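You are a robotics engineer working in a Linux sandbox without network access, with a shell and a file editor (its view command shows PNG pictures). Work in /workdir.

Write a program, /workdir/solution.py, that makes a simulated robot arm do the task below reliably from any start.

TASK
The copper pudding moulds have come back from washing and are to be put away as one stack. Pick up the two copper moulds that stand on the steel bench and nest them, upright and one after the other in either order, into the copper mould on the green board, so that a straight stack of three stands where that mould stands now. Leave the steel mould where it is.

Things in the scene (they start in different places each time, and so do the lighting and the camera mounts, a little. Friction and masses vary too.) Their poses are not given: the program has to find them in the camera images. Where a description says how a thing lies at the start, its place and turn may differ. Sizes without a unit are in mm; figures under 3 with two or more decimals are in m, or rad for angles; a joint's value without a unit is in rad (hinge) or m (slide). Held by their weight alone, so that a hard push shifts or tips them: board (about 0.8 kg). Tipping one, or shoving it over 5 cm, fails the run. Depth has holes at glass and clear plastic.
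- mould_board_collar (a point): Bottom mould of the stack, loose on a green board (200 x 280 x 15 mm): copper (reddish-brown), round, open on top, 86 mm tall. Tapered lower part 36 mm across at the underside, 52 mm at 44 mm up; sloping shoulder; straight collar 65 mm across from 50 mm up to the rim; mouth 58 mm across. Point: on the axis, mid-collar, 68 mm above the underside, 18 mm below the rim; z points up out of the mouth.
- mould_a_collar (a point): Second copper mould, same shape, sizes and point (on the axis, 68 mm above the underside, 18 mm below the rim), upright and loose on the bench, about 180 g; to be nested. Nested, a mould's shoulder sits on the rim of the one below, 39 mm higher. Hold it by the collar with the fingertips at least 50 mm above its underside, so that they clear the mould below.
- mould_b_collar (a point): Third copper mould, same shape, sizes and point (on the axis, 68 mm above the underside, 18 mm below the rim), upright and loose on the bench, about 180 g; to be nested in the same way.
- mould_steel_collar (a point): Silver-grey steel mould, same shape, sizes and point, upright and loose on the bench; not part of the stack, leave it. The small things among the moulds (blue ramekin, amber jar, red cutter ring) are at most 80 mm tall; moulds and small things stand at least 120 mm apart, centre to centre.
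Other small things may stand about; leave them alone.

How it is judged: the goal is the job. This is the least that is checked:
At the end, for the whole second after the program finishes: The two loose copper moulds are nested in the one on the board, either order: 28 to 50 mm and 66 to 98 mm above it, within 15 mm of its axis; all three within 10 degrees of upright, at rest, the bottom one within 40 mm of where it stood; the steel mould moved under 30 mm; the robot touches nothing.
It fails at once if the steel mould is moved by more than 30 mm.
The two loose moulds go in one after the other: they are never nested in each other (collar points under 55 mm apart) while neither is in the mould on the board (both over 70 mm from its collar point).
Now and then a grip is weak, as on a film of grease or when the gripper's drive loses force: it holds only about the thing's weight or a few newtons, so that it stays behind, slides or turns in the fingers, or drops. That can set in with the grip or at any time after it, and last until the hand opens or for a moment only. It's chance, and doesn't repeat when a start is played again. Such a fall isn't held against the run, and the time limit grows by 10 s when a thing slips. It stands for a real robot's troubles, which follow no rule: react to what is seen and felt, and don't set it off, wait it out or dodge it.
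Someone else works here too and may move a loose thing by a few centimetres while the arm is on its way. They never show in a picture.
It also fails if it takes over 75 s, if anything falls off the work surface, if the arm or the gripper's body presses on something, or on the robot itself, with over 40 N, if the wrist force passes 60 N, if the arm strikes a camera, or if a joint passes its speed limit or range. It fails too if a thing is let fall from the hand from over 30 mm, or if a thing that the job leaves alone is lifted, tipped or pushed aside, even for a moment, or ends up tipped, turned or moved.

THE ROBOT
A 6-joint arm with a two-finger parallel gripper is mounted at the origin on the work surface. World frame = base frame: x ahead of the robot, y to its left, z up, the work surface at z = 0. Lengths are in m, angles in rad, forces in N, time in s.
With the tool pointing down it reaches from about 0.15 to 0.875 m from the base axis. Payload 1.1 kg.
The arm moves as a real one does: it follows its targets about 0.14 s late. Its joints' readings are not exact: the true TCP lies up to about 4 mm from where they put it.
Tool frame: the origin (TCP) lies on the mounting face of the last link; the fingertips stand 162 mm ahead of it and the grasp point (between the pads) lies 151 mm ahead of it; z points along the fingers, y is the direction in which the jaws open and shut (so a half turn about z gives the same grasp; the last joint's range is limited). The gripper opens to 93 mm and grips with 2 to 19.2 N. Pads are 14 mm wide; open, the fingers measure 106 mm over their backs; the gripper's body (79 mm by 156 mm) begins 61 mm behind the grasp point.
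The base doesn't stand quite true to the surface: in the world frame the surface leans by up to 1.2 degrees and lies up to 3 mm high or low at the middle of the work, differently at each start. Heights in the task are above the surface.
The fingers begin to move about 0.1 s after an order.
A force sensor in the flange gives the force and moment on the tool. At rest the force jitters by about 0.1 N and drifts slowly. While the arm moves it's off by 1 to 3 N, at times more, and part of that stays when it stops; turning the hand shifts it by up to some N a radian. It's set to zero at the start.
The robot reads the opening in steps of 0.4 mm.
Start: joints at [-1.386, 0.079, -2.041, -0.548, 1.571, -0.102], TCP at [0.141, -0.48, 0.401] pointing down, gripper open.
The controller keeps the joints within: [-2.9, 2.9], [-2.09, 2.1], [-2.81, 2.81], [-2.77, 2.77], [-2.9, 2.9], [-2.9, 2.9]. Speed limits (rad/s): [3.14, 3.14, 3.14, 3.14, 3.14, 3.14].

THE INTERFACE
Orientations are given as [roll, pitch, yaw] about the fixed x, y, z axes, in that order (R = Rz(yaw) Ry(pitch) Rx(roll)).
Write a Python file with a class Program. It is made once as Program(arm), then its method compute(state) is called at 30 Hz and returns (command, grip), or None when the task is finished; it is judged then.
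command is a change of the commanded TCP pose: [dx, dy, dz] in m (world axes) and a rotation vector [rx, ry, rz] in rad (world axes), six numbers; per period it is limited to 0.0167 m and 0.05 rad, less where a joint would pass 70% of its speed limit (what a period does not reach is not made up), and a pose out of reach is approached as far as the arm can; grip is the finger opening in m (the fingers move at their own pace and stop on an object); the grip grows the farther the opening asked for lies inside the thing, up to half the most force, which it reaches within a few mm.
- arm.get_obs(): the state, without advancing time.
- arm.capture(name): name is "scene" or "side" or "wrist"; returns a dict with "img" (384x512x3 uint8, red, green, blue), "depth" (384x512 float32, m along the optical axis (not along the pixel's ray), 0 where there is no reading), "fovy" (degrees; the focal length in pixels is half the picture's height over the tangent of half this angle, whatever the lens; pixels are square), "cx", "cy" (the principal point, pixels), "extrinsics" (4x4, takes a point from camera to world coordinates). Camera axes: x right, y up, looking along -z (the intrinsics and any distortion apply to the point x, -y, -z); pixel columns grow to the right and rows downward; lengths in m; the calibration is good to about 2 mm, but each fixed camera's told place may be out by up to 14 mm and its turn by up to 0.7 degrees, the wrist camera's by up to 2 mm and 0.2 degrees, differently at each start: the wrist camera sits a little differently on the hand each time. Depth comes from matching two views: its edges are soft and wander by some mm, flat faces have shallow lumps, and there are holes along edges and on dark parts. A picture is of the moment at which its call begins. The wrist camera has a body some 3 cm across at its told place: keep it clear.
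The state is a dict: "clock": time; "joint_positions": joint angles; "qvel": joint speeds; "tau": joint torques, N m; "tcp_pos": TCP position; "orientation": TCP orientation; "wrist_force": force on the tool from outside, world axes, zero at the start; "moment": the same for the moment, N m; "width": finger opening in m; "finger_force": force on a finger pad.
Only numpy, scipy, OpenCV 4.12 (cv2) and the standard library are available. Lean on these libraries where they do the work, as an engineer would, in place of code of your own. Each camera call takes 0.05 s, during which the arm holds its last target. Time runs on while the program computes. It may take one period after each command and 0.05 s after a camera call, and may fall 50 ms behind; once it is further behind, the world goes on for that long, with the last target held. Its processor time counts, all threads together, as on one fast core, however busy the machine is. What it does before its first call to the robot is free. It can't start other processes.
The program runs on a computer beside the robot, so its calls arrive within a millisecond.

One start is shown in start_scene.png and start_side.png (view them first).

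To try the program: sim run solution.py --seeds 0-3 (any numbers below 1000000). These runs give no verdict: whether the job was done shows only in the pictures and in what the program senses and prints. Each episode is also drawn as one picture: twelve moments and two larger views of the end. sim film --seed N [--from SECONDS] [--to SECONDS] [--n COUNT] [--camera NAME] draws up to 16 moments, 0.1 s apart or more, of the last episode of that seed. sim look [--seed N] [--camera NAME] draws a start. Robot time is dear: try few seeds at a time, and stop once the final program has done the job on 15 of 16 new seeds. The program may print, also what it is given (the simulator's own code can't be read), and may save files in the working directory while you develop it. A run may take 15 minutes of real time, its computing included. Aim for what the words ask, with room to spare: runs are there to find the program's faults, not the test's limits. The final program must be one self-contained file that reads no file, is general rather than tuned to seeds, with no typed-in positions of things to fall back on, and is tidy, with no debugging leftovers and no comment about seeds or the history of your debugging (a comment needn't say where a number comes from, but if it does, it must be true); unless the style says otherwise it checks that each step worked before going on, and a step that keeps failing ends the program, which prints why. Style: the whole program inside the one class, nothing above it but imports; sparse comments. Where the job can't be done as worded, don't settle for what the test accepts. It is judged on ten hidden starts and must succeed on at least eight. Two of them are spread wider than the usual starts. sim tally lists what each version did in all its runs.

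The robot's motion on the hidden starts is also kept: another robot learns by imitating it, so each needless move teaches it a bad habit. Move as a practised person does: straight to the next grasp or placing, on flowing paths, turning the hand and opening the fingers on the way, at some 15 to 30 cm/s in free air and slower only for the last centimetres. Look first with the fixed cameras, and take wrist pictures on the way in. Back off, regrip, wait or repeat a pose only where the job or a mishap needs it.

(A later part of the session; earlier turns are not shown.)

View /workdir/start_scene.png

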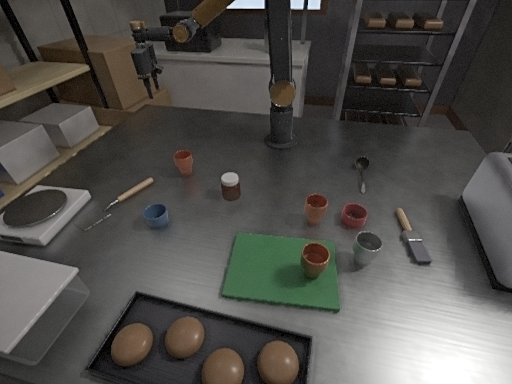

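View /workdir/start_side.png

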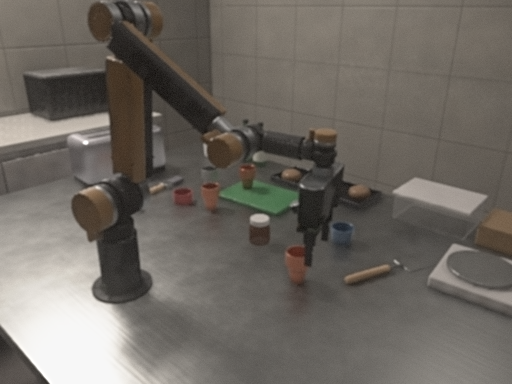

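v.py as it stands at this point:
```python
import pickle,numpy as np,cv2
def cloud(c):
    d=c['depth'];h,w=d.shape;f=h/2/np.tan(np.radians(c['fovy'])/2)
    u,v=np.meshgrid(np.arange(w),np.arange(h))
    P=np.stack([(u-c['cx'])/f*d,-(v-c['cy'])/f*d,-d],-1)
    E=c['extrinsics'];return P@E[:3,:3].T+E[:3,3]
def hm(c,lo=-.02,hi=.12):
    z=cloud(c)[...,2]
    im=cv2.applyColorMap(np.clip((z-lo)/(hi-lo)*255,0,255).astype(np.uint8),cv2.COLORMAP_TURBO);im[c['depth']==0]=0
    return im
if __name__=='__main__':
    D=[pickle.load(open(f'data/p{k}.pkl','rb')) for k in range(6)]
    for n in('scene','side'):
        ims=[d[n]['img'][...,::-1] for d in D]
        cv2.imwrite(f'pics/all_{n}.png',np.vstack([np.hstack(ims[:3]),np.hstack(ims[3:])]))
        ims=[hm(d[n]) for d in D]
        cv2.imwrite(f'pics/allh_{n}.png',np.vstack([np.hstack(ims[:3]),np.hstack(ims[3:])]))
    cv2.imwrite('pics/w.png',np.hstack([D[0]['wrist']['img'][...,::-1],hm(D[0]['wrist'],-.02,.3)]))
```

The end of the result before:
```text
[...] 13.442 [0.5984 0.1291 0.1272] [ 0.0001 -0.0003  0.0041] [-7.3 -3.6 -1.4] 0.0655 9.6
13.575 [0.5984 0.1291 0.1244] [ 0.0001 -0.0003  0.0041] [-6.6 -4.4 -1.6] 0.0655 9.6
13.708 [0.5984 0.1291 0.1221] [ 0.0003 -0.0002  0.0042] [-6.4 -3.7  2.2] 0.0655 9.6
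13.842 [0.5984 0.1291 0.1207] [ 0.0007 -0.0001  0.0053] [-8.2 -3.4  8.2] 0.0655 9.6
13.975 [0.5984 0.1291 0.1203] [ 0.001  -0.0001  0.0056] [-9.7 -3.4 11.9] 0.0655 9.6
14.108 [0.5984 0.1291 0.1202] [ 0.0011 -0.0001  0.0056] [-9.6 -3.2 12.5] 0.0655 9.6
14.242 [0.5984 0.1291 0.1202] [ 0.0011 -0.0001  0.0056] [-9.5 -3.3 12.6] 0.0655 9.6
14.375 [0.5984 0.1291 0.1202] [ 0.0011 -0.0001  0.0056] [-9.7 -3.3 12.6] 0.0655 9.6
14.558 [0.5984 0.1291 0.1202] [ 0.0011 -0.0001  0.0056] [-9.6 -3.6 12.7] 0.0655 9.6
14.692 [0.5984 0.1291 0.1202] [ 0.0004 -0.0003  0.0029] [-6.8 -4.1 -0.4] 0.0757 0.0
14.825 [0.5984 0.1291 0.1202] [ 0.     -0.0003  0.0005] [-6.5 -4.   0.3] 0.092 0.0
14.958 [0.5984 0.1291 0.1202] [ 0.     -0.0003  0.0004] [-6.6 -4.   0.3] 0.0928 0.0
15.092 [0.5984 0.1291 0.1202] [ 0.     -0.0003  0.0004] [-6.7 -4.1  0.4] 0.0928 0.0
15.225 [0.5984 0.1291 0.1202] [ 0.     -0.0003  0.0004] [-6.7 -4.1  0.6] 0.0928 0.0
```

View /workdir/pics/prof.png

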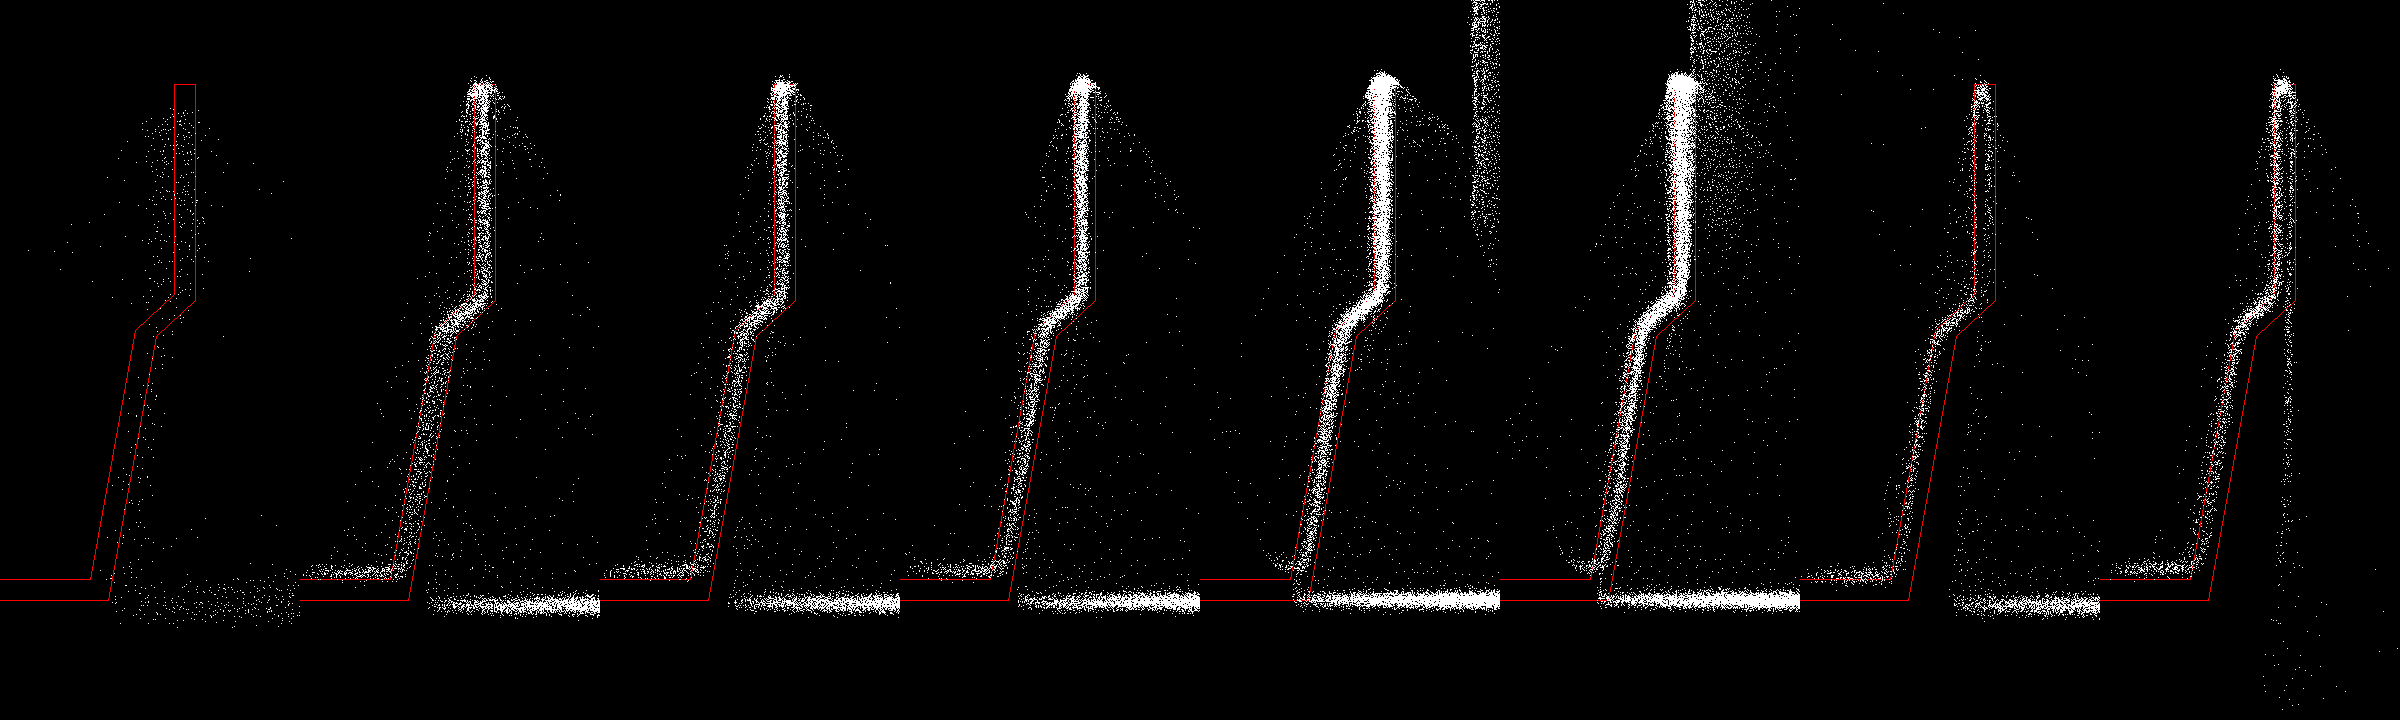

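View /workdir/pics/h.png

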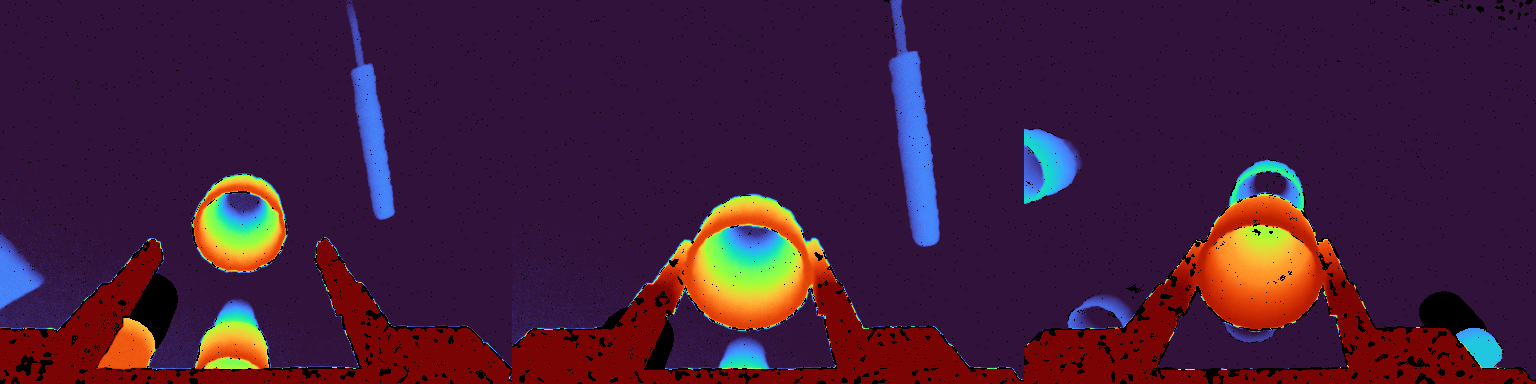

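```bash
cd /workdir; cat > a4.py <<'E'
import pickle,numpy as np
from scipy.spatial.transform import Rotation as R
np.set_printoptions(precision=4,suppress=True,linewidth=200)
log,caps=pickle.load(open('data/run0.pkl','rb'))
for n,t,o,c in caps[1:9]+caps[18:21]:
    M=R.from_euler('xyz',o['orientation']).as_matrix();print(M.T@(c['extrinsics'][:3,3]-o['tcp_pos']))
q=np.array([s['joint_positions'] for s,_ in log]);p=np.array([s['tcp_pos'] for s,_ in log])
r=p[:,0]*np.cos(q[:,0])+p[:,1]*np.sin(q[:,0]);l=-p[:,0]*np.sin(q[:,0])+p[:,1]*np.cos(q[:,0])
a=q[:,1];b=a-q[:,2];c=b+q[:,3];o=np.ones(len(a));z=0*o
A=np.r_[np.c_[np.sin(a),np.sin(b),np.sin(c),np.cos(c),z],np.c_[np.cos(a),np.cos(b),np.cos(c),-np.sin(c),o]]
x=np.linalg.lstsq(A,np.r_[r,p[:,2]],rcond=None);print(x[0],x[1],l.mean(),l.std())
E
python3 a4.py
```

```text
[0.0814 0.0109 0.0188]
[0.0814 0.0109 0.0188]
[0.0814 0.0109 0.0188]
[0.0814 0.0109 0.0188]
[0.0814 0.0109 0.0188]
[0.0814 0.0109 0.0188]
[0.0814 0.0109 0.0188]
[0.0814 0.0109 0.0188]
[0.0814 0.0109 0.0188]
[0.0814 0.0109 0.0188]
[0.0814 0.0109 0.0188]
[0.3952 0.373  0.148  0.0389 0.2402] [0.] 0.051081951144406716 1.121164621628483e-05
```

```bash
cd /workdir; cat > solution.py <<'E'
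from types import SimpleNamespace

import cv2
import numpy as np
from scipy import ndimage
from scipy.optimize import least_squares
from scipy.spatial import cKDTree
from scipy.spatial.transform import Rotation


class Program:
    """Nests the two loose copper moulds in the one on the green board.

    A hand pose is [x, y, z, yaw, lean]: the grasp point, and the hand's turns about the vertical and the jaw axis.
    A mould is its mid-collar point and its axis, which points out of the mouth.
    """

    UP = np.array([0.0, 0.0, 1.0])
    GRASP_POINT = 0.151
    OPEN, SHUT = 0.093, 0.055
    COLLAR, RIM, RADIUS, PITCH, BOARD = 0.068, 0.018, 0.0325, 0.039, 0.015
    # Middle of the mould's wall as (radius, height above the collar point).
    WALL = np.array([[0.0, -0.066], [0.0165, -0.066], [0.0243, -0.0233], [0.0307, -0.0172], [0.0307, 0.0163]])
    HALF_WALL = 0.0015
    SPEED, ACCEL, BRAKE = 0.27, 1.0, 0.5
    METRIC = np.array([1.0, 1.0, 1.0, 0.22, 0.22])
    LOOK_PERIOD = 0.26
    TRIES = 4

    class Failed(Exception):
        pass

    def __init__(self, arm):
        self.arm = arm
        self.grip = self.OPEN
        self.velocity = np.zeros(5)
        self.last_look = -np.inf
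        offsets = np.arange(-14, 15) * 0.003
        radii = np.hypot(*np.meshgrid(offsets, offsets))
        self.ring = (np.abs(radii - 0.0305) < 0.004) - 0.3 * (radii < 0.02)
        fingers = [(0, y, z) for y in (-0.05, 0.05) for z in (0.008, -0.01, -0.03, -0.05)]
        body = [(x, y, -0.061) for x in (-0.04, 0, 0.04) for y in np.linspace(-0.078, 0.078, 7)]
        self.hand_outline = np.array(fingers + body + [(0.09, 0.011, -0.115)])
        self.steps = self.job()

    def compute(self, state):
        self.state = state
        try:
            command = next(self.steps, None)
        except self.Failed as why:
            print("Stopped:", why)
            return None
        return None if command is None else (command, self.grip)

    # The job

    def job(self):
        rotation, point = self.hand(self.state)
        self.pose = np.r_[point, self.state["orientation"][2], 0.0]
        self.sent = self.pose.copy()
        self.clock = self.state["clock"]
        loose = self.survey()
        while loose:
            mould = loose.pop(0)
            yield from self.put_away(mould, loose)
        print("Three copper moulds stand nested on the board.")

    def put_away(self, mould, others):
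        for _ in range(self.TRIES):
            trouble = yield from self.pick(mould)
            if not trouble:
                trouble = yield from self.nest(mould)
            if not trouble:
                trouble = yield from self.withdraw(mould, stay=not others)
            if not trouble:
                return
            print(f"{self.clock:.1f} s: {trouble}")
            yield from self.recover(mould, others)
            if self.nested(mould):
                self.stack = mould
                return
        raise self.Failed(f"a mould was not nested in {self.TRIES} tries; last, {trouble}")

    def pick(self, mould):
        self.grip = self.OPEN
        turn = self.choose_grasp(mould, self.scene.points)
        planned, mould.seen = mould.point, -np.inf
        route = self.route(entry=0.052 if self.upright(mould) else 0.065)
        while True:
            goal = np.r_[mould.point, turn]
            rise = self.hand(self.state)[1][2] - goal[2]
            if rise > 0.03 and self.look_due(mould):
                view = self.look("wrist")
                if self.track(mould, view) and np.linalg.norm(mould.point - planned) > 0.03:
                    turn, planned = self.choose_grasp(mould, view.points, turn), mould.point
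                continue
            route.wait = self.clock - mould.seen > 0.8 and rise > 0.03
            yield self.steer(goal, route)
            if route.fault:
                return route.fault
            if self.arrived(goal, 0.003):
                break

        self.grip = self.SHUT
        deadline = self.clock + 0.7
        while not self.firm():
            if self.clock > deadline:
                return "the fingers did not close firmly on the collar"
            yield self.steer(goal, route)
        rotation, point = self.hand(self.state)
        self.held = self.mould((mould.point - point) @ rotation * [1, 0, 1], mould.axis @ rotation)

    def nest(self, mould):
        origin, start = mould.point, self.pose.copy()
        lean = self.righting_lean()
        yaw = self.choose_place(lean)
        route = self.route(entry=0.064, rise=0.04, ramp=0.08, creep=0.04)
        self.stack.seen = -np.inf
        while True:
            seat = self.stack.point + self.PITCH * self.UP
            goal = np.r_[seat - self.rotation([yaw, lean]) @ self.held.point - 0.001 * self.UP, yaw, lean]
            rotation, point = self.hand(self.state)
            mould.point, mould.axis = point + rotation @ self.held.point, rotation @ self.held.axis
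            rise = mould.point[2] - seat[2]
            over = np.linalg.norm((mould.point - seat)[:2]) < 0.01
            if self.state["width"] < 0.059:
                return "the mould slipped out of the fingers"
            if not (over and rise < 0.045) and self.look_due():
                view = self.look("wrist")
                self.track_held(view)
                self.track(self.stack, view)
                lean = self.righting_lean(lean)
                continue
            sliding = self.held.point[2] > 0.008 or not self.firm()
            if sliding and np.linalg.norm((point - origin)[:2]) < 0.02:
                yield from self.set_back(origin, start)
                return "the grip was weak"
            route.wait = self.clock - self.stack.seen > 0.9 and not (over and rise < 0.05)
            yield self.steer(goal, route)
            if over and rise < 0.004 and (self.push() > 2.0 or self.arrived(goal, 0.002)):
                return
            if route.fault:
                route.faults += 1
                if route.faults == self.TRIES:
                    raise self.Failed(f"the mould would not go into the stack: {route.fault}")
                yield from self.lift(max(self.pose[2], goal[2] + 0.09))
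                route.fault, route.waited = None, 0.0

    def set_back(self, origin, start):
        route = self.route(entry=0.03, creep=0.04)
        while self.state["width"] > 0.059 and not route.fault:
            goal = start + max(self.held.point[2], 0.0) * np.r_[self.UP, 0, 0]
            if self.arrived(goal, 0.003):
                break
            if self.look_due():
                self.track_held(self.look("wrist"))
            yield self.steer(goal, route)

    def withdraw(self, mould, stay):
        """Lets go and checks the stack while the hand rises."""
        yield from self.release()
        top = self.pose[2] + 0.075
        yield from self.lift(top, until=self.pose[2] + 0.035)
        found = self.track(mould, self.look("wrist"))
        if stay or not found:
            yield from self.lift(top)
            found = self.track(mould, self.look("wrist"))
        if not (found and self.nested(mould)):
            return "the mould does not sit in the stack"
        self.stack = mould

    def recover(self, mould, others):
        """Opens the hand, gets a view and finds the mould again, wherever it came to rest."""
        yield from self.release()
        yield from self.lift(max(self.pose[2], mould.point[2] + 0.06, self.COLLAR + 0.06))
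        for attempt in range(3 * self.TRIES):
            view = self.look("wrist")
            before = mould.point
            self.track(self.stack, view)
            if self.track(mould, view) or self.search(mould, others, view):
                if np.linalg.norm(mould.point - before) < 0.006:
                    break
            elif attempt % 3 == 2:
                yield from self.lift(min(self.pose[2] + 0.08, 0.35))
            yield from self.pause(0.2)
        else:
            raise self.Failed("the mould cannot be found at rest")
        if mould.axis[2] < -0.5:
            raise self.Failed("the mould has landed upside down")

    def firm(self):
        return self.state["finger_force"] > 6.0 and abs(self.state["width"] - 2 * self.RADIUS) < 0.005

    def upright(self, mould):
        return mould.axis[2] > np.cos(np.radians(9))

    def nested(self, mould):
        offset = mould.point - self.stack.point - self.PITCH * self.UP
        return self.upright(mould) and np.linalg.norm(offset) < 0.008

    # Choosing hand poses

    def choose_grasp(self, mould, points, current=None):
        """The [yaw, lean] that keeps the hand clear of everything else for the least turning."""
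        offsets = points - mould.point
        near = (np.abs(offsets[:, :2]).max(1) < 0.22) & (points[:, 2] > 0.03) & (points[:, 2] < 0.2)
        rim = self.stack.point + self.RIM * self.UP + self.RADIUS * self.compass(16)
        obstacles = cKDTree(np.vstack([points[near & ~self.within(points, mould, 0.012)], rim]))
        bearing = np.arctan2(mould.point[1], mould.point[0])
        if self.upright(mould):
            turns = [(bearing + yaw, 0.0) for yaw in np.radians(np.arange(-90, 91, 10))]
            ideal = 0.0
        else:
            mouth = np.arctan2(mould.axis[1], mould.axis[0]) - bearing
            ideal = min(np.arccos(mould.axis[2]) / 2, 0.7)
            turns = [(bearing + (mouth + flip + np.pi) % (2 * np.pi) - np.pi, -np.cos(flip) * ideal * share)
                     for flip in (0.0, np.pi) for share in (1.0, 0.8, 0.6, 0.4)]
        if current is None:
            easy = (self.pose[3] + self.carried_yaw(mould.point)) / 2
        else:
            easy = current[0]

        def cost(turn):
            outline = mould.point + self.hand_outline @ self.rotation(turn).T
            gap = obstacles.query(outline, distance_upper_bound=0.04)[0].min()
            return (abs(turn[0] - easy) + 8 * abs(abs(turn[1]) - ideal) + 300 * max(0.03 - gap, 0)
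                    + self.wrist_cost(mould.point, turn))

        return np.array(min(turns, key=cost))

    def choose_place(self, lean):
        easy = (self.pose[3] + self.carried_yaw(self.stack.point)) / 2
        seat = self.stack.point + self.PITCH * self.UP
        return min(easy + np.radians(np.arange(-180, 181, 10)),
                   key=lambda yaw: abs(yaw - easy) + self.wrist_cost(seat, (yaw, lean)))

    def carried_yaw(self, point):
        """The yaw the hand would have at the point if its last joint stayed still."""
        return self.pose[3] + np.arctan2(point[1], point[0]) - np.arctan2(self.pose[1], self.pose[0])

    def wrist_cost(self, point, turn):
        """Penalises a last joint near its limit and a wrist link that dips towards the things on the bench."""
        bearing = np.arctan2(point[1], point[0])
        along = self.rotation(turn)[:, 2]
        pitch = np.arctan2(along[:2] @ [np.cos(bearing), np.sin(bearing)], -along[2])
        link = point[2] - 0.2 * along[2] - 0.17 * np.sin(pitch)
        return 200 * max(0.16 - link, 0) + 50 * max(abs(turn[0] - bearing) - 2.3, 0)

    def righting_lean(self, current=0.0):
        lean = np.arctan2(-self.held.axis[0], -self.held.axis[2])
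        return np.clip(lean, -1.2, 1.2) if abs(lean - current) > 0.05 else current

    # Motion

    @staticmethod
    def rotation(turn):
        return Rotation.from_euler("xyz", [np.pi, turn[1], turn[0]]).as_matrix()

    def hand(self, state):
        rotation = Rotation.from_euler("xyz", state["orientation"]).as_matrix()
        return rotation, state["tcp_pos"] + self.GRASP_POINT * rotation[:, 2]

    def arrived(self, goal, tolerance):
        return (np.linalg.norm((self.pose - goal) * self.METRIC) < 0.001
                and np.linalg.norm(self.hand(self.state)[1] - goal[:3]) < tolerance)

    def push(self):
        return self.state["wrist_force"][2] - self.free_force

    def route(self, entry, rise=0.0, ramp=0.025, creep=0.08):
        """An arch: up out of the things nearby, across, and straight down the last `entry` metres."""
        self.free_force = self.state["wrist_force"][2]
        floor = self.pose[2] + rise if rise else min(self.pose[2], self.stack.point[2] + 0.035)
        return SimpleNamespace(start=self.pose.copy(), floor=floor, ramp=ramp, entry=entry, creep=creep,
                               wait=False, waited=0.0, settled=0.0, fault=None, faults=0)

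    def braking(self, distance):
        ease = 0.06 * self.BRAKE
        return min(self.SPEED, np.sqrt(ease ** 2 + 2 * self.BRAKE * distance) - ease)

    def steer(self, goal, route):
        """One period along the route. While `route.wait` is set the hand stays above the entry height."""
        across = (goal - self.pose) * self.METRIC * [1, 1, 0, 1, 1]
        distance = np.linalg.norm(across)
        z, entry = self.pose[2], goal[2] + route.entry
        cruise = max(entry + 0.015, route.floor + route.ramp + 0.01, route.start[2])
        astray = 1.0 if route.wait else np.clip((distance - 0.003) / 0.005, 0, 1)
        height = min(cruise, goal[2] + astray * route.entry + 0.3 * np.sqrt(max(distance - 0.008, 0)))
        speed = self.braking(distance)
        if distance > 0.008:
            leaving = np.linalg.norm((self.pose - route.start)[:2]) < min(0.05, distance - 0.03)
            floor, ramp = (route.floor, route.ramp) if leaving else (entry - 0.025, 0.02)
            if leaving or distance < 0.08:
                speed = min(speed, self.SPEED * np.clip((z - floor) / ramp, 0, 1))
            if leaving:
                height = cruise
        velocity = across * speed / max(distance, 1e-9)
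        velocity[2] = np.sign(height - z) * self.braking(abs(height - z))
        velocity[2] = max(velocity[2], -route.creep - 1.8 * max(z - goal[2], 0))
        velocity *= min(1.0, self.SPEED / max(np.linalg.norm(velocity[:3]), 1e-9))

        dt = self.state["clock"] - self.clock
        route.waited += dt * (route.wait and distance < 0.01)
        route.settled = route.settled + dt if np.abs(goal - self.pose).max() < 0.001 else 0.0
        if z > entry or distance > 0.008:
            self.free_force += 0.3 * self.push()
        if self.push() > 7.0:
            route.fault = "the hand met something on its way down"
        elif route.waited > 1.0:
            route.fault = "the mould is not where it was seen"
        elif route.settled > 1.0:
            route.fault = "the arm does not reach the place"
        return self.advance(velocity)

    def advance(self, velocity):
        """Moves the commanded pose on by the time passed, so that pictures do not break the flow."""
        dt = min(self.state["clock"] - self.clock, 0.085)
        self.clock = self.state["clock"]
        change = velocity - self.velocity
        self.velocity += change * min(1.0, self.ACCEL * dt / max(np.linalg.norm(change), 1e-9))
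        self.pose = self.pose + self.velocity / self.METRIC * dt

        def command(pose):
            old, new = self.rotation(self.sent[3:]), self.rotation(pose[3:])
            shift = pose[:3] - self.sent[:3] - self.GRASP_POINT * (new - old)[:, 2]
            return np.r_[shift, Rotation.from_matrix(new @ old.T).as_rotvec()]

        full = command(self.pose)
        longest = min(0.015, 0.045 * np.hypot(*self.sent[:2]))
        share = 1 / max(1.0, np.linalg.norm(full[:3]) / longest, np.linalg.norm(full[3:]) / 0.047)
        target = self.sent + share * (self.pose - self.sent)
        step, self.sent = command(target), target
        return step

    def lift(self, height, until=None):
        while self.pose[2] < (until or height - 0.001) or (until is None and np.abs(self.velocity).max() > 0.02):
            gap = height - self.pose[2]
            yield self.advance(np.r_[np.sign(gap) * self.braking(abs(gap)) * self.UP, 0, 0])
        if until is None:
            yield from self.pause(0.1)

    def pause(self, seconds):
        end = self.clock + seconds
        while self.clock < end:
            yield self.advance(np.zeros(5))

    def release(self):
        self.grip = self.OPEN
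        deadline = self.clock + 1.5
        while self.state["width"] < 0.072:
            if self.clock > deadline:
                raise self.Failed("the fingers do not open")
            yield self.advance(np.zeros(5))

    # Seeing

    def look_due(self, mould=None):
        near = mould is None or np.linalg.norm((self.hand(self.state)[1] - mould.point)[:2]) < 0.22
        return near and self.clock - self.last_look > self.LOOK_PERIOD

    def look(self, camera):
        """World points and their colours, without the robot's own hand."""
        state = self.arm.get_obs()
        shot = self.arm.capture(camera)
        self.last_look = self.clock
        stride = 2 if camera == "wrist" else 1
        rows, cols = np.nonzero(shot["depth"][::stride, ::stride])
        rows, cols = rows * stride, cols * stride
        focal = shot["depth"].shape[0] / 2 / np.tan(np.radians(shot["fovy"]) / 2)
        rays = np.c_[(cols - shot["cx"]) / focal, (shot["cy"] - rows) / focal, -np.ones(len(rows))]
        eye = shot["extrinsics"][:3, 3]
        points = (rays * shot["depth"][rows, cols, None]) @ shot["extrinsics"][:3, :3].T + eye
        rotation, point = self.hand(state)
        x, y, z = ((points - point) @ rotation).T
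        fingers = (np.abs(x) < 0.016) & (np.abs(np.abs(y) - state["width"] / 2 - 0.009) < 0.011) & (z < 0.016)
        body = (np.abs(x) < 0.06) & (np.abs(y) < 0.09) & (z < -0.04)
        keep = ~fingers & ~body & (points[:, 2] > -0.06) & (np.hypot(points[:, 0], points[:, 1]) < 0.95)
        return SimpleNamespace(points=points[keep], colours=shot["img"][rows[keep], cols[keep]], eye=eye,
                               rotation=rotation, point=point, noise=0.0015 if camera == "wrist" else 0.003)

    def look_at_bench(self, camera):
        """A fixed camera's view, with heights counted from the bench."""
        view = self.look(camera)
        x, y, z = view.points.T
        flat = view.points[(np.abs(z) < 0.05) & (x > 0.1) & (np.abs(y) < 0.55)][::40]
        terms = np.c_[flat[:, :2], np.ones(len(flat))]
        plane = least_squares(lambda p: terms @ p - flat[:, 2], [0, 0, np.median(flat[:, 2])], lambda p: terms,
                              loss="cauchy", f_scale=0.002).x
        view.points[:, 2] -= view.points[:, :2] @ plane[:2] + plane[2]
        return self.subset(view, (z > 0.006) & (z < 0.25) & (x > -0.1) & (np.hypot(x, y) > 0.13))

    @staticmethod
    def subset(view, mask):
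        return SimpleNamespace(**{**vars(view), "points": view.points[mask], "colours": view.colours[mask]})

    @staticmethod
    def copper(colours):
        hue, saturation, _ = cv2.cvtColor(colours[None], cv2.COLOR_RGB2HSV)[0].T
        return (saturation > 45) & ((hue < 14) | (hue > 177))

    @staticmethod
    def compass(count):
        angles = np.linspace(0, 2 * np.pi, count, endpoint=False)
        return np.c_[np.cos(angles), np.sin(angles), np.zeros(count)]

    @staticmethod
    def mould(point, axis):
        return SimpleNamespace(point=np.array(point), axis=np.array(axis), seen=-np.inf, support=0, quality=0.0)

    def within(self, points, mould, margin):
        offsets = points - mould.point
        along = offsets @ mould.axis
        return ((np.einsum("ij,ij->i", offsets, offsets) - along ** 2 < (self.RADIUS + margin) ** 2)
                & (along < self.RIM + margin) & (along > -self.COLLAR - margin))

    def wall_gap(self, points, eye, point, axis):
        """Each point's distance from the face of the wall that is turned to the camera, and the normal there."""
        offsets = points - point
        along = offsets @ axis
        outward = offsets - along[:, None] * axis
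        radius = np.linalg.norm(outward, axis=1) + 1e-9
        runs = np.diff(self.WALL, axis=0)
        gaps = np.c_[radius, along][:, None] - self.WALL[:-1]
        gaps -= np.clip((gaps * runs).sum(2) / (runs ** 2).sum(1), 0, 1)[..., None] * runs
        gaps = gaps[np.arange(len(points)), (gaps ** 2).sum(2).argmin(1)]
        gap = np.linalg.norm(gaps, axis=1) + 1e-9
        normals = (outward * (gaps[:, 0] / radius)[:, None] + gaps[:, 1:] * axis) / gap[:, None]
        facing = np.sign((normals * (eye - points)).sum(1))
        return gap * facing - self.HALF_WALL, normals * facing[:, None]

    def fit(self, view, guess, fixed_axis=False):
        """Fits the mould's shape to the points round a guess, and rates the result."""
        mould = self.mould(guess.point, guess.axis)
        for margin, scale in ((0.014, 2.5 * view.noise), (0.007, view.noise)):
            inside = self.within(view.points, mould, margin) & (view.points[:, 2] > self.lowest(mould))
            if inside.sum() < 60:
                return mould
            stride = inside.sum() // 300 + 1
            points, origin, axis = view.points[inside][::stride], mould.point, mould.axis
            sways = np.linalg.svd(axis[None])[2][1:] * (not fixed_axis)

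            def pose(p):
                tilted = axis + p[3:] @ sways
                return origin + p[:3], tilted / np.linalg.norm(tilted)

            def jacobian(p):
                point, tilted = pose(p)
                normals = self.wall_gap(points, view.eye, point, tilted)[1]
                return -np.c_[normals, np.cross(points - point, normals) @ np.cross(tilted, sways).T]

            result = least_squares(lambda p: self.wall_gap(points, view.eye, *pose(p))[0], np.zeros(5), jacobian,
                                   loss="cauchy", f_scale=scale, x_scale=[0.005] * 3 + [0.15] * 2, max_nfev=8,
                                   ftol=1e-3)
            mould.point, mould.axis = pose(result.x)
        good = np.abs(result.fun) < 1.5 * view.noise
        collar = points[good & ((points - mould.point) @ mould.axis > -0.015)] - mould.point
        sectors = np.arctan2(*(collar @ np.linalg.svd(mould.axis[None])[2][1:].T).T) // (np.pi / 8)
        mould.support = good.sum() * stride
        mould.quality = good.mean() * (len(np.unique(sectors)) >= 6)
        mould.copper = self.copper(view.colours[inside][::stride])[good].mean() if good.any() else 0.0
        return mould

    def lowest(self, mould):
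        """The height below which points belong to what the mould rests on."""
        tilt = np.sqrt(max(1 - mould.axis[2] ** 2, 0))
        ends = np.array([-self.COLLAR, -self.RIM, self.RIM]) * mould.axis[2]
        return mould.point[2] + (ends - np.array([0.018, self.RADIUS, self.RADIUS]) * tilt).min() + 0.012

    def rings(self, points, count):
        """Guesses for upright moulds, best first: where the points, seen from above, form a collar-sized ring."""
        if len(points) < 40:
            return
        corner = points[:, :2].min(0) - 0.04
        cells = np.rint((points[:, :2] - corner) / 0.003).astype(int)
        grid = np.zeros(cells.max(0) + 14, np.float32)
        np.add.at(grid, tuple(cells.T), 1)
        votes = cv2.filter2D(np.sqrt(grid), -1, self.ring, borderType=cv2.BORDER_CONSTANT)
        for _ in range(count):
            cell = np.unravel_index(votes.argmax(), votes.shape)
            if votes[cell] < 25:
                return
            cv2.circle(votes, (int(cell[1]), int(cell[0])), 16, 0, -1)
            centre = corner + 0.003 * np.array(cell)
            on_ring = np.abs(np.linalg.norm(points[:, :2] - centre, axis=1) - 0.0305) < 0.006
            yield self.mould(np.r_[centre, np.percentile(points[on_ring, 2], 95) - self.RIM], self.UP)

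    def survey(self):
        """Finds the mould on the board, and returns the two loose ones in the order of the shorter way."""
        for camera in ("scene", "side", "scene"):
            view = self.scene = self.look_at_bench(camera)
            height = view.points[:, 2]
            collars = view.points[self.copper(view.colours) & (height > 0.055) & (height < 0.11)]
            moulds = [self.fit(view, guess, fixed_axis=True) for guess in self.rings(collars, 5)]
            moulds = [m for m in moulds if m.quality > 0.5 and m.copper > 0.25 and m.point[2] > self.COLLAR - 0.012]
            red, green, blue = view.colours.astype(float).T
            board = view.points[(green > 1.2 * red) & (green > 1.1 * blue) & (height < 0.025), :2]
            if len(moulds) < 3 or len(board) < 200:
                continue
            outline = cv2.convexHull(board.astype(np.float32))
            self.stack = max(moulds, key=lambda m: min(cv2.pointPolygonTest(outline, tuple(m.point[:2]), True), 0.02)
                             + m.point[2])
            loose = sorted((m for m in moulds if m is not self.stack), key=lambda m: -m.quality * m.copper)[:2]
            self.stack.point[2] = self.COLLAR + self.BOARD
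            for mould in loose:
                mould.point[2] = self.COLLAR
            return sorted(loose, key=lambda m: np.linalg.norm(m.point - self.pose[:3])
                          - np.linalg.norm(m.point - self.stack.point))
        raise self.Failed("the green board and three copper moulds are not all to be seen")

    def track(self, mould, view):
        """Updates a mould from a wrist picture; it may have been moved by some centimetres."""
        view = self.subset(view, np.abs(view.points - mould.point).max(1) < 0.115)
        guesses = [mould]
        if self.upright(mould):
            rise = view.points[:, 2] - mould.point[2]
            guesses = sorted(self.rings(view.points[(rise > -0.015) & (rise < 0.035)], 2),
                             key=lambda guess: np.linalg.norm(guess.point - mould.point))
        for guess in guesses:
            if np.linalg.norm(guess.point - mould.point) < 0.08:
                found = self.fit(view, guess)
                if found.quality > 0.65 and found.copper > 0.25 and abs(found.point[2] - mould.point[2]) < 0.025:
                    mould.point, mould.axis, mould.seen = found.point, found.axis, self.clock
                    return True
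        return False

    def track_held(self, view):
        """Updates how the mould sits in the fingers, and takes its points out of the view."""
        guess = self.mould(view.point + view.rotation @ self.held.point, view.rotation @ self.held.axis)
        found = self.fit(self.subset(view, self.within(view.points, guess, 0.03)), guess)
        if found.quality > 0.65:
            self.held = self.mould((found.point - view.point) @ view.rotation, found.axis @ view.rotation)
            guess = found
        keep = ~self.within(view.points, guess, 0.005)
        view.points, view.colours = view.points[keep], view.colours[keep]

    def search(self, mould, others, wrist):
        """Looks for a dropped mould, in any attitude, among the copper-coloured things not accounted for."""
        for camera in ("wrist", "scene", "side"):
            view = wrist if camera == "wrist" else self.look_at_bench(camera)
            free = view.points[:, 2] < 0.2
            for known in others + [self.stack]:
                free &= ~self.within(view.points, known, 0.004 if camera == "wrist" else 0.015)
            view = self.subset(view, free)
            points = view.points[self.copper(view.colours) & (view.points[:, 2] > 0.03)]
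            if len(points) < 60:
                continue
            cells = ((points[:, :2] - points[:, :2].min(0)) / 0.008).astype(int)
            grid = np.zeros(cells.max(0) + 1, bool)
            grid[tuple(cells.T)] = True
            labels = ndimage.label(grid, np.ones((3, 3)))[0][tuple(cells.T)]
            blobs = [points[labels == label] for label in np.flatnonzero(np.bincount(labels) >= 60)]
            for blob in sorted(blobs, key=lambda b: np.linalg.norm((b.mean(0) - mould.point)[:2]))[:4]:
                found = self.fit_any(view, blob)
                if found.quality > 0.65 and found.copper > 0.25:
                    mould.point, mould.axis = found.point, found.axis
                    return True
        return False

    def fit_any(self, view, blob):
        top = np.percentile(blob[:, 2], 97)
        centre = np.r_[(np.percentile(blob[:, :2], 5, axis=0) + np.percentile(blob[:, :2], 95, axis=0)) / 2, top]
        view = self.subset(view, np.abs(view.points - centre).max(1) < 0.1)
        lying = 0.96 * self.compass(8) + 0.28 * self.UP
        guesses = [self.mould(centre + 0.015 * axis - 0.035 * self.UP, axis) for axis in lying]
        guesses += [self.mould(centre - self.COLLAR * self.UP, -self.UP), *self.rings(blob, 1)]
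        best = max((self.fit(view, guess) for guess in guesses), key=lambda m: m.support * m.quality)
        return self.fit(view, best)
E
cat > t1.py <<'E'
import pickle,numpy as np,time,os
from solution import Program
np.set_printoptions(precision=4,suppress=True,linewidth=200)
class Arm:
    def get_obs(s):return s.st
    def capture(s,n):return s.d[n]
for k in range(6):
    a=Arm();a.d=pickle.load(open(f'data/p{k}.pkl','rb'));a.st=a.d['st']
    p=Program(a);p.state=a.st;p.clock=0;p.pose=np.r_[.14,-.48,.25,-1.28,0]
    t=time.process_time();L=p.survey();t1=time.process_time()-t
    t=time.process_time();g=p.choose_grasp(L[0],p.scene.points)
    print(k,round(t1,3),round(time.process_time()-t,3),g,[(m.point,round(m.quality,2),round(m.copper,2),m.support) for m in [p.stack]+L])
log,caps=pickle.load(open('data/run0.pkl','rb'))
A=p.mould([.497,-.306,.068],p.UP);S=p.mould([.594,.131,.083],p.UP);p.held=p.mould([0,0,0.],[0,0,-1.])
f=p.fit
def ff(*a,**k):
    m=f(*a,**k);print('      fit',m.point,m.axis,round(m.quality,2),m.support,getattr(m,'copper',None));return m
p.fit=ff
for i,(n,tag,o,c) in enumerate(caps):
    if n!='wrist':continue
    a.st=o;a.d={n:c};t=time.process_time();v=p.look(n)
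    if i<11:r=p.track(A,v)
    elif i<31:p.track_held(v);r=p.track(S,v),p.held.point,p.held.axis
    else:
        if i==31:S.point[2]+=.039
        r=p.track(S,v)
    print(i,tag,r,round(time.process_time()-t,3))
E
OMP_NUM_THREADS=1 OPENBLAS_NUM_THREADS=1 python3 t1.py
```

```text
0 0.163 0.007 [0.4981 0.    ] [(array([0.5956, 0.1301, 0.083 ]), np.float64(0.86), np.float64(0.53), np.int64(537)), (array([ 0.498 , -0.3046,  0.068 ]), np.float64(0.87), np.float64(1.0), np.int64(384)), (array([0.5752, 0.3588, 0.068 ]), np.float64(0.9), np.float64(0.94), np.int64(654))]
1 0.135 0.004 [0.2652 0.    ] [(array([ 0.4606, -0.0696,  0.083 ]), np.float64(0.85), np.float64(0.43), np.int64(416)), (array([ 0.3484, -0.2422,  0.068 ]), np.float64(0.83), np.float64(1.0), np.int64(308)), (array([ 0.5994, -0.3464,  0.068 ]), np.float64(0.87), np.float64(1.0), np.int64(488))]
2 0.137 0.005 [-0.3802  0.    ] [(array([ 0.5655, -0.0707,  0.083 ]), np.float64(0.9), np.float64(0.55), np.int64(478)), (array([0.5181, 0.408 , 0.068 ]), np.float64(0.88), np.float64(1.0), np.int64(636)), (array([0.5115, 0.2204, 0.068 ]), np.float64(0.9), np.float64(1.0), np.int64(524))]
3 0.151 0.005 [-0.4586  0.    ] [(array([0.6172, 0.2477, 0.083 ]), np.float64(0.91), np.float64(0.54), np.int64(639)), (array([ 0.5076, -0.3726,  0.068 ]), np.float64(0.84), np.float64(1.0), np.int64(380)), (array([0.4465, 0.0924, 0.068 ]), np.float64(0.88), np.float64(1.0), np.int64(364))]
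4 0.13 0.005 [0.3976 0.    ] [(array([ 0.5884, -0.0463,  0.083 ]), np.float64(0.88), np.float64(0.45), np.int64(468)), (array([ 0.4681, -0.3555,  0.068 ]), np.float64(0.87), np.float64(1.0), np.int64(356)), (array([ 0.5492, -0.1826,  0.068 ]), np.float64(0.89), np.float64(0.88), np.int64(394))]
5 0.122 0.005 [-0.3343  0.    ] [(array([0.6041, 0.0689, 0.083 ]), np.float64(0.91), np.float64(0.56), np.int64(582)), (array([0.4512, 0.0864, 0.068 ]), np.float64(0.89), np.float64(0.82), np.int64(410)), (array([0.4838, 0.4066, 0.068 ]), np.float64(0.89), np.float64(0.99), np.int64(585))]
1 appr False 0.011
2 appr False 0.011
3 appr False 0.013
      fit [ 0.5011 -0.2987  0.0652] [ 0.0139 -0.0089  0.9999] 0.92 912 1.0
4 appr True 0.022
      fit [ 0.5004 -0.3003  0.0652] [ 0.0184 -0.0124  0.9998] 0.94 1155 0.9956709956709957
5 appr True 0.021
      fit [ 0.5001 -0.3007  0.0654] [ 0.0009 -0.0106  0.9999] 0.9 944 0.9830508474576272
6 appr True 0.019
      fit [ 0.5    -0.3013  0.0659] [-0.0027 -0.0025  1.    ] 0.9 940 0.9744680851063829
7 appr True 0.022
      fit [ 0.5    -0.3014  0.0659] [ 0.0056 -0.012   0.9999] 0.89 944 0.9788135593220338
8 still True 0.023
      fit [ 0.5002 -0.3015  0.0659] [ 0.0036 -0.0128  0.9999] 0.91 1482 0.9919028340080972
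9 hover True 0.022
      fit [ 0.5006 -0.3014  0.0665] [ 0.0053 -0.0127  0.9999] 0.92 2948 0.9925373134328358
10 open True 0.025
      fit [ 0.4999 -0.3026  0.0665] [ 0.0062 -0.0081  0.9999] 0.97 3058 0.9964028776978417
11 closed (False, array([-0.0015,  0.0005,  0.0002]), array([ 0.0102,  0.0042, -0.9999])) 0.022
      fit [ 0.4994 -0.3023  0.0666] [ 0.0057 -0.015   0.9999] 0.94 2981 0.996309963099631
12 lift (False, array([-0.0014,  0.0006,  0.0002]), array([ 0.0101,  0.0101, -0.9999])) 0.019
      fit [ 0.4985 -0.3014  0.0926] [ 0.0125 -0.0162  0.9998] 0.96 3025 0.9927272727272727
13 lift (False, array([-0.0014,  0.0005,  0.0003]), array([ 0.0128,  0.007 , -0.9999])) 0.022
      fit [ 0.4989 -0.3017  0.1503] [ 0.0105 -0.017   0.9998] 0.95 2970 1.0
14 lift (False, array([-0.0016,  0.0004,  0.0003]), array([ 0.0132,  0.0088, -0.9999])) 0.021
      fit [ 0.4993 -0.302   0.2016] [ 0.0143 -0.0095  0.9999] 0.95 2970 0.9888888888888889
15 lift (False, array([-0.0015,  0.0004,  0.0002]), array([ 0.0154,  0.0007, -0.9999])) 0.023
      fit [ 0.4998 -0.3016  0.2176] [ 0.0105 -0.0123  0.9999] 0.97 3025 0.9963636363636363
16 carry (False, array([-0.0015,  0.0004,  0.0003]), array([ 0.0143,  0.0051, -0.9999])) 0.023
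      fit [ 0.5036 -0.2851  0.2184] [ 0.0063 -0.0142  0.9999] 0.96 2992 0.9963235294117647
17 carry (False, array([-0.0015,  0.0004,  0.0003]), array([ 0.0123,  0.0091, -0.9999])) 0.025
      fit [ 0.5144 -0.2353  0.2186] [ 0.0068 -0.0107  0.9999] 0.97 3014 0.9963503649635036
18 carry (False, array([-0.0015,  0.0005,  0.0004]), array([ 0.0106,  0.0066, -0.9999])) 0.021
      fit [ 0.5319 -0.1548  0.2193] [ 0.0113 -0.0088  0.9999] 0.95 2981 0.977859778597786
      fit [0.5948 0.1337 0.0804] [-0.0557  0.0708  0.9959] 0.37 273 0.1978021978021978
      fit [0.6003 0.082  0.0456] [ 0.4842 -0.4195  0.7678] 0.29 268 0.0
19 carry (False, array([-0.0015,  0.0005,  0.0002]), array([ 0.0136,  0.005 , -0.9999])) 0.05
      fit [ 0.5519 -0.0586  0.2205] [ 0.0085 -0.0075  0.9999] 0.96 3003 0.9157509157509157
      fit [0.5969 0.1308 0.0845] [0.0016 0.0024 1.    ] 0.93 1115 0.7309417040358744
20 carry (True, array([-0.0014,  0.0005,  0.0004]), array([ 0.0118,  0.0064, -0.9999])) 0.034
      fit [0.5709 0.0314 0.2213] [ 0.0122 -0.0062  0.9999] 0.96 2970 0.8703703703703703
      fit [0.5972 0.1299 0.0852] [ 0.0029 -0.0123  0.9999] 0.92 876 0.8127853881278538
21 carry (True, array([-0.0014,  0.0004,  0.0003]), array([ 0.0146,  0.0065, -0.9999])) 0.04
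      fit [0.5842 0.096  0.2212] [ 0.0136 -0.0103  0.9999] 0.94 2926 0.8571428571428571
      fit [0.5974 0.1295 0.0852] [ 0.0063 -0.0013  1.    ] 0.91 642 0.8785046728971962
22 carry (True, array([-0.0015,  0.0004,  0.0005]), array([ 0.0142,  0.0118, -0.9998])) 0.031
      fit [0.5913 0.125  0.2207] [ 0.014  -0.004   0.9999] 0.96 2992 0.875
      fit [0.5975 0.1289 0.0853] [-0.0063 -0.0086  0.9999] 0.85 456 0.8245614035087719
23 carry (True, array([-0.0014,  0.0004,  0.0003]), array([ 0.0134,  0.0066, -0.9999])) 0.035
      fit [0.5925 0.1296 0.2205] [ 0.0149 -0.0029  0.9999] 0.97 3025 0.8690909090909091
      fit [0.5975 0.129  0.0852] [-0.0116  0.0018  0.9999] 0.84 422 0.8293838862559242
25 still (True, array([-0.0015,  0.0005,  0.0003]), array([ 0.0141,  0.0061, -0.9999])) 0.037
      fit [0.5972 0.1281 0.1879] [ 0.015  -0.0001  0.9999] 0.96 2981 0.8708487084870848
      fit [0.5978 0.1292 0.0854] [ 0.0039 -0.0089  1.    ] 0.8 342 0.6432748538011696
26 hover2 (True, array([-0.0015,  0.0005,  0.0004]), array([ 0.0152,  0.0034, -0.9999])) 0.037
      fit [0.5973 0.1281 0.1869] [0.0093 0.0013 1.    ] 0.95 2970 0.8518518518518519
      fit [0.5977 0.1292 0.0855] [-0.0037 -0.0108  0.9999] 0.77 334 0.6586826347305389
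27 down (True, array([-0.0014,  0.0005,  0.0005]), array([ 0.0103,  0.0009, -0.9999])) 0.038
      fit [0.5973 0.128  0.1726] [ 0.0064 -0.0069  1.    ] 0.92 2871 0.8735632183908046
      fit [0.5979 0.1292 0.0857] [-0.021  -0.0082  0.9997] 0.7 220 0.5818181818181818
28 down (True, array([-0.0015,  0.0005,  0.0005]), array([ 0.0057,  0.0082, -0.9999])) 0.035
      fit [0.5971 0.1281 0.1477] [ 0.0099 -0.0005  1.    ] 0.89 2952 0.8414634146341463
29 down (False, array([-0.0015,  0.0004,  0.0006]), array([ 0.0094,  0.0027, -1.    ])) 0.022
      fit [0.5999 0.1287 0.1256] [0.0243 0.0059 0.9997] 0.91 3048 0.8307086614173228
30 seated (False, array([-0.0015,  0.0004,  0.0002]), array([ 0.0371, -0.0001, -0.9993])) 0.021
      fit [0.5985 0.1291 0.1259] [0.0024 0.0126 0.9999] 0.9 3380 0.8
31 released True 0.022
      fit [0.5984 0.1291 0.126 ] [-0.0004  0.0144  0.9999] 0.87 3302 0.8307086614173228
32 up True 0.02
      fit [0.5984 0.1291 0.1256] [0.0054 0.0145 0.9999] 0.88 2056 0.8287937743190662
33 up True 0.02
      fit [0.598  0.1287 0.1253] [-0.0026  0.0064  1.    ] 0.83 1045 0.8708133971291866
34 up True 0.02
      fit [0.598  0.1285 0.1249] [-0.0019  0.0087  1.    ] 0.88 828 0.8502415458937198
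35 end True 0.019
```

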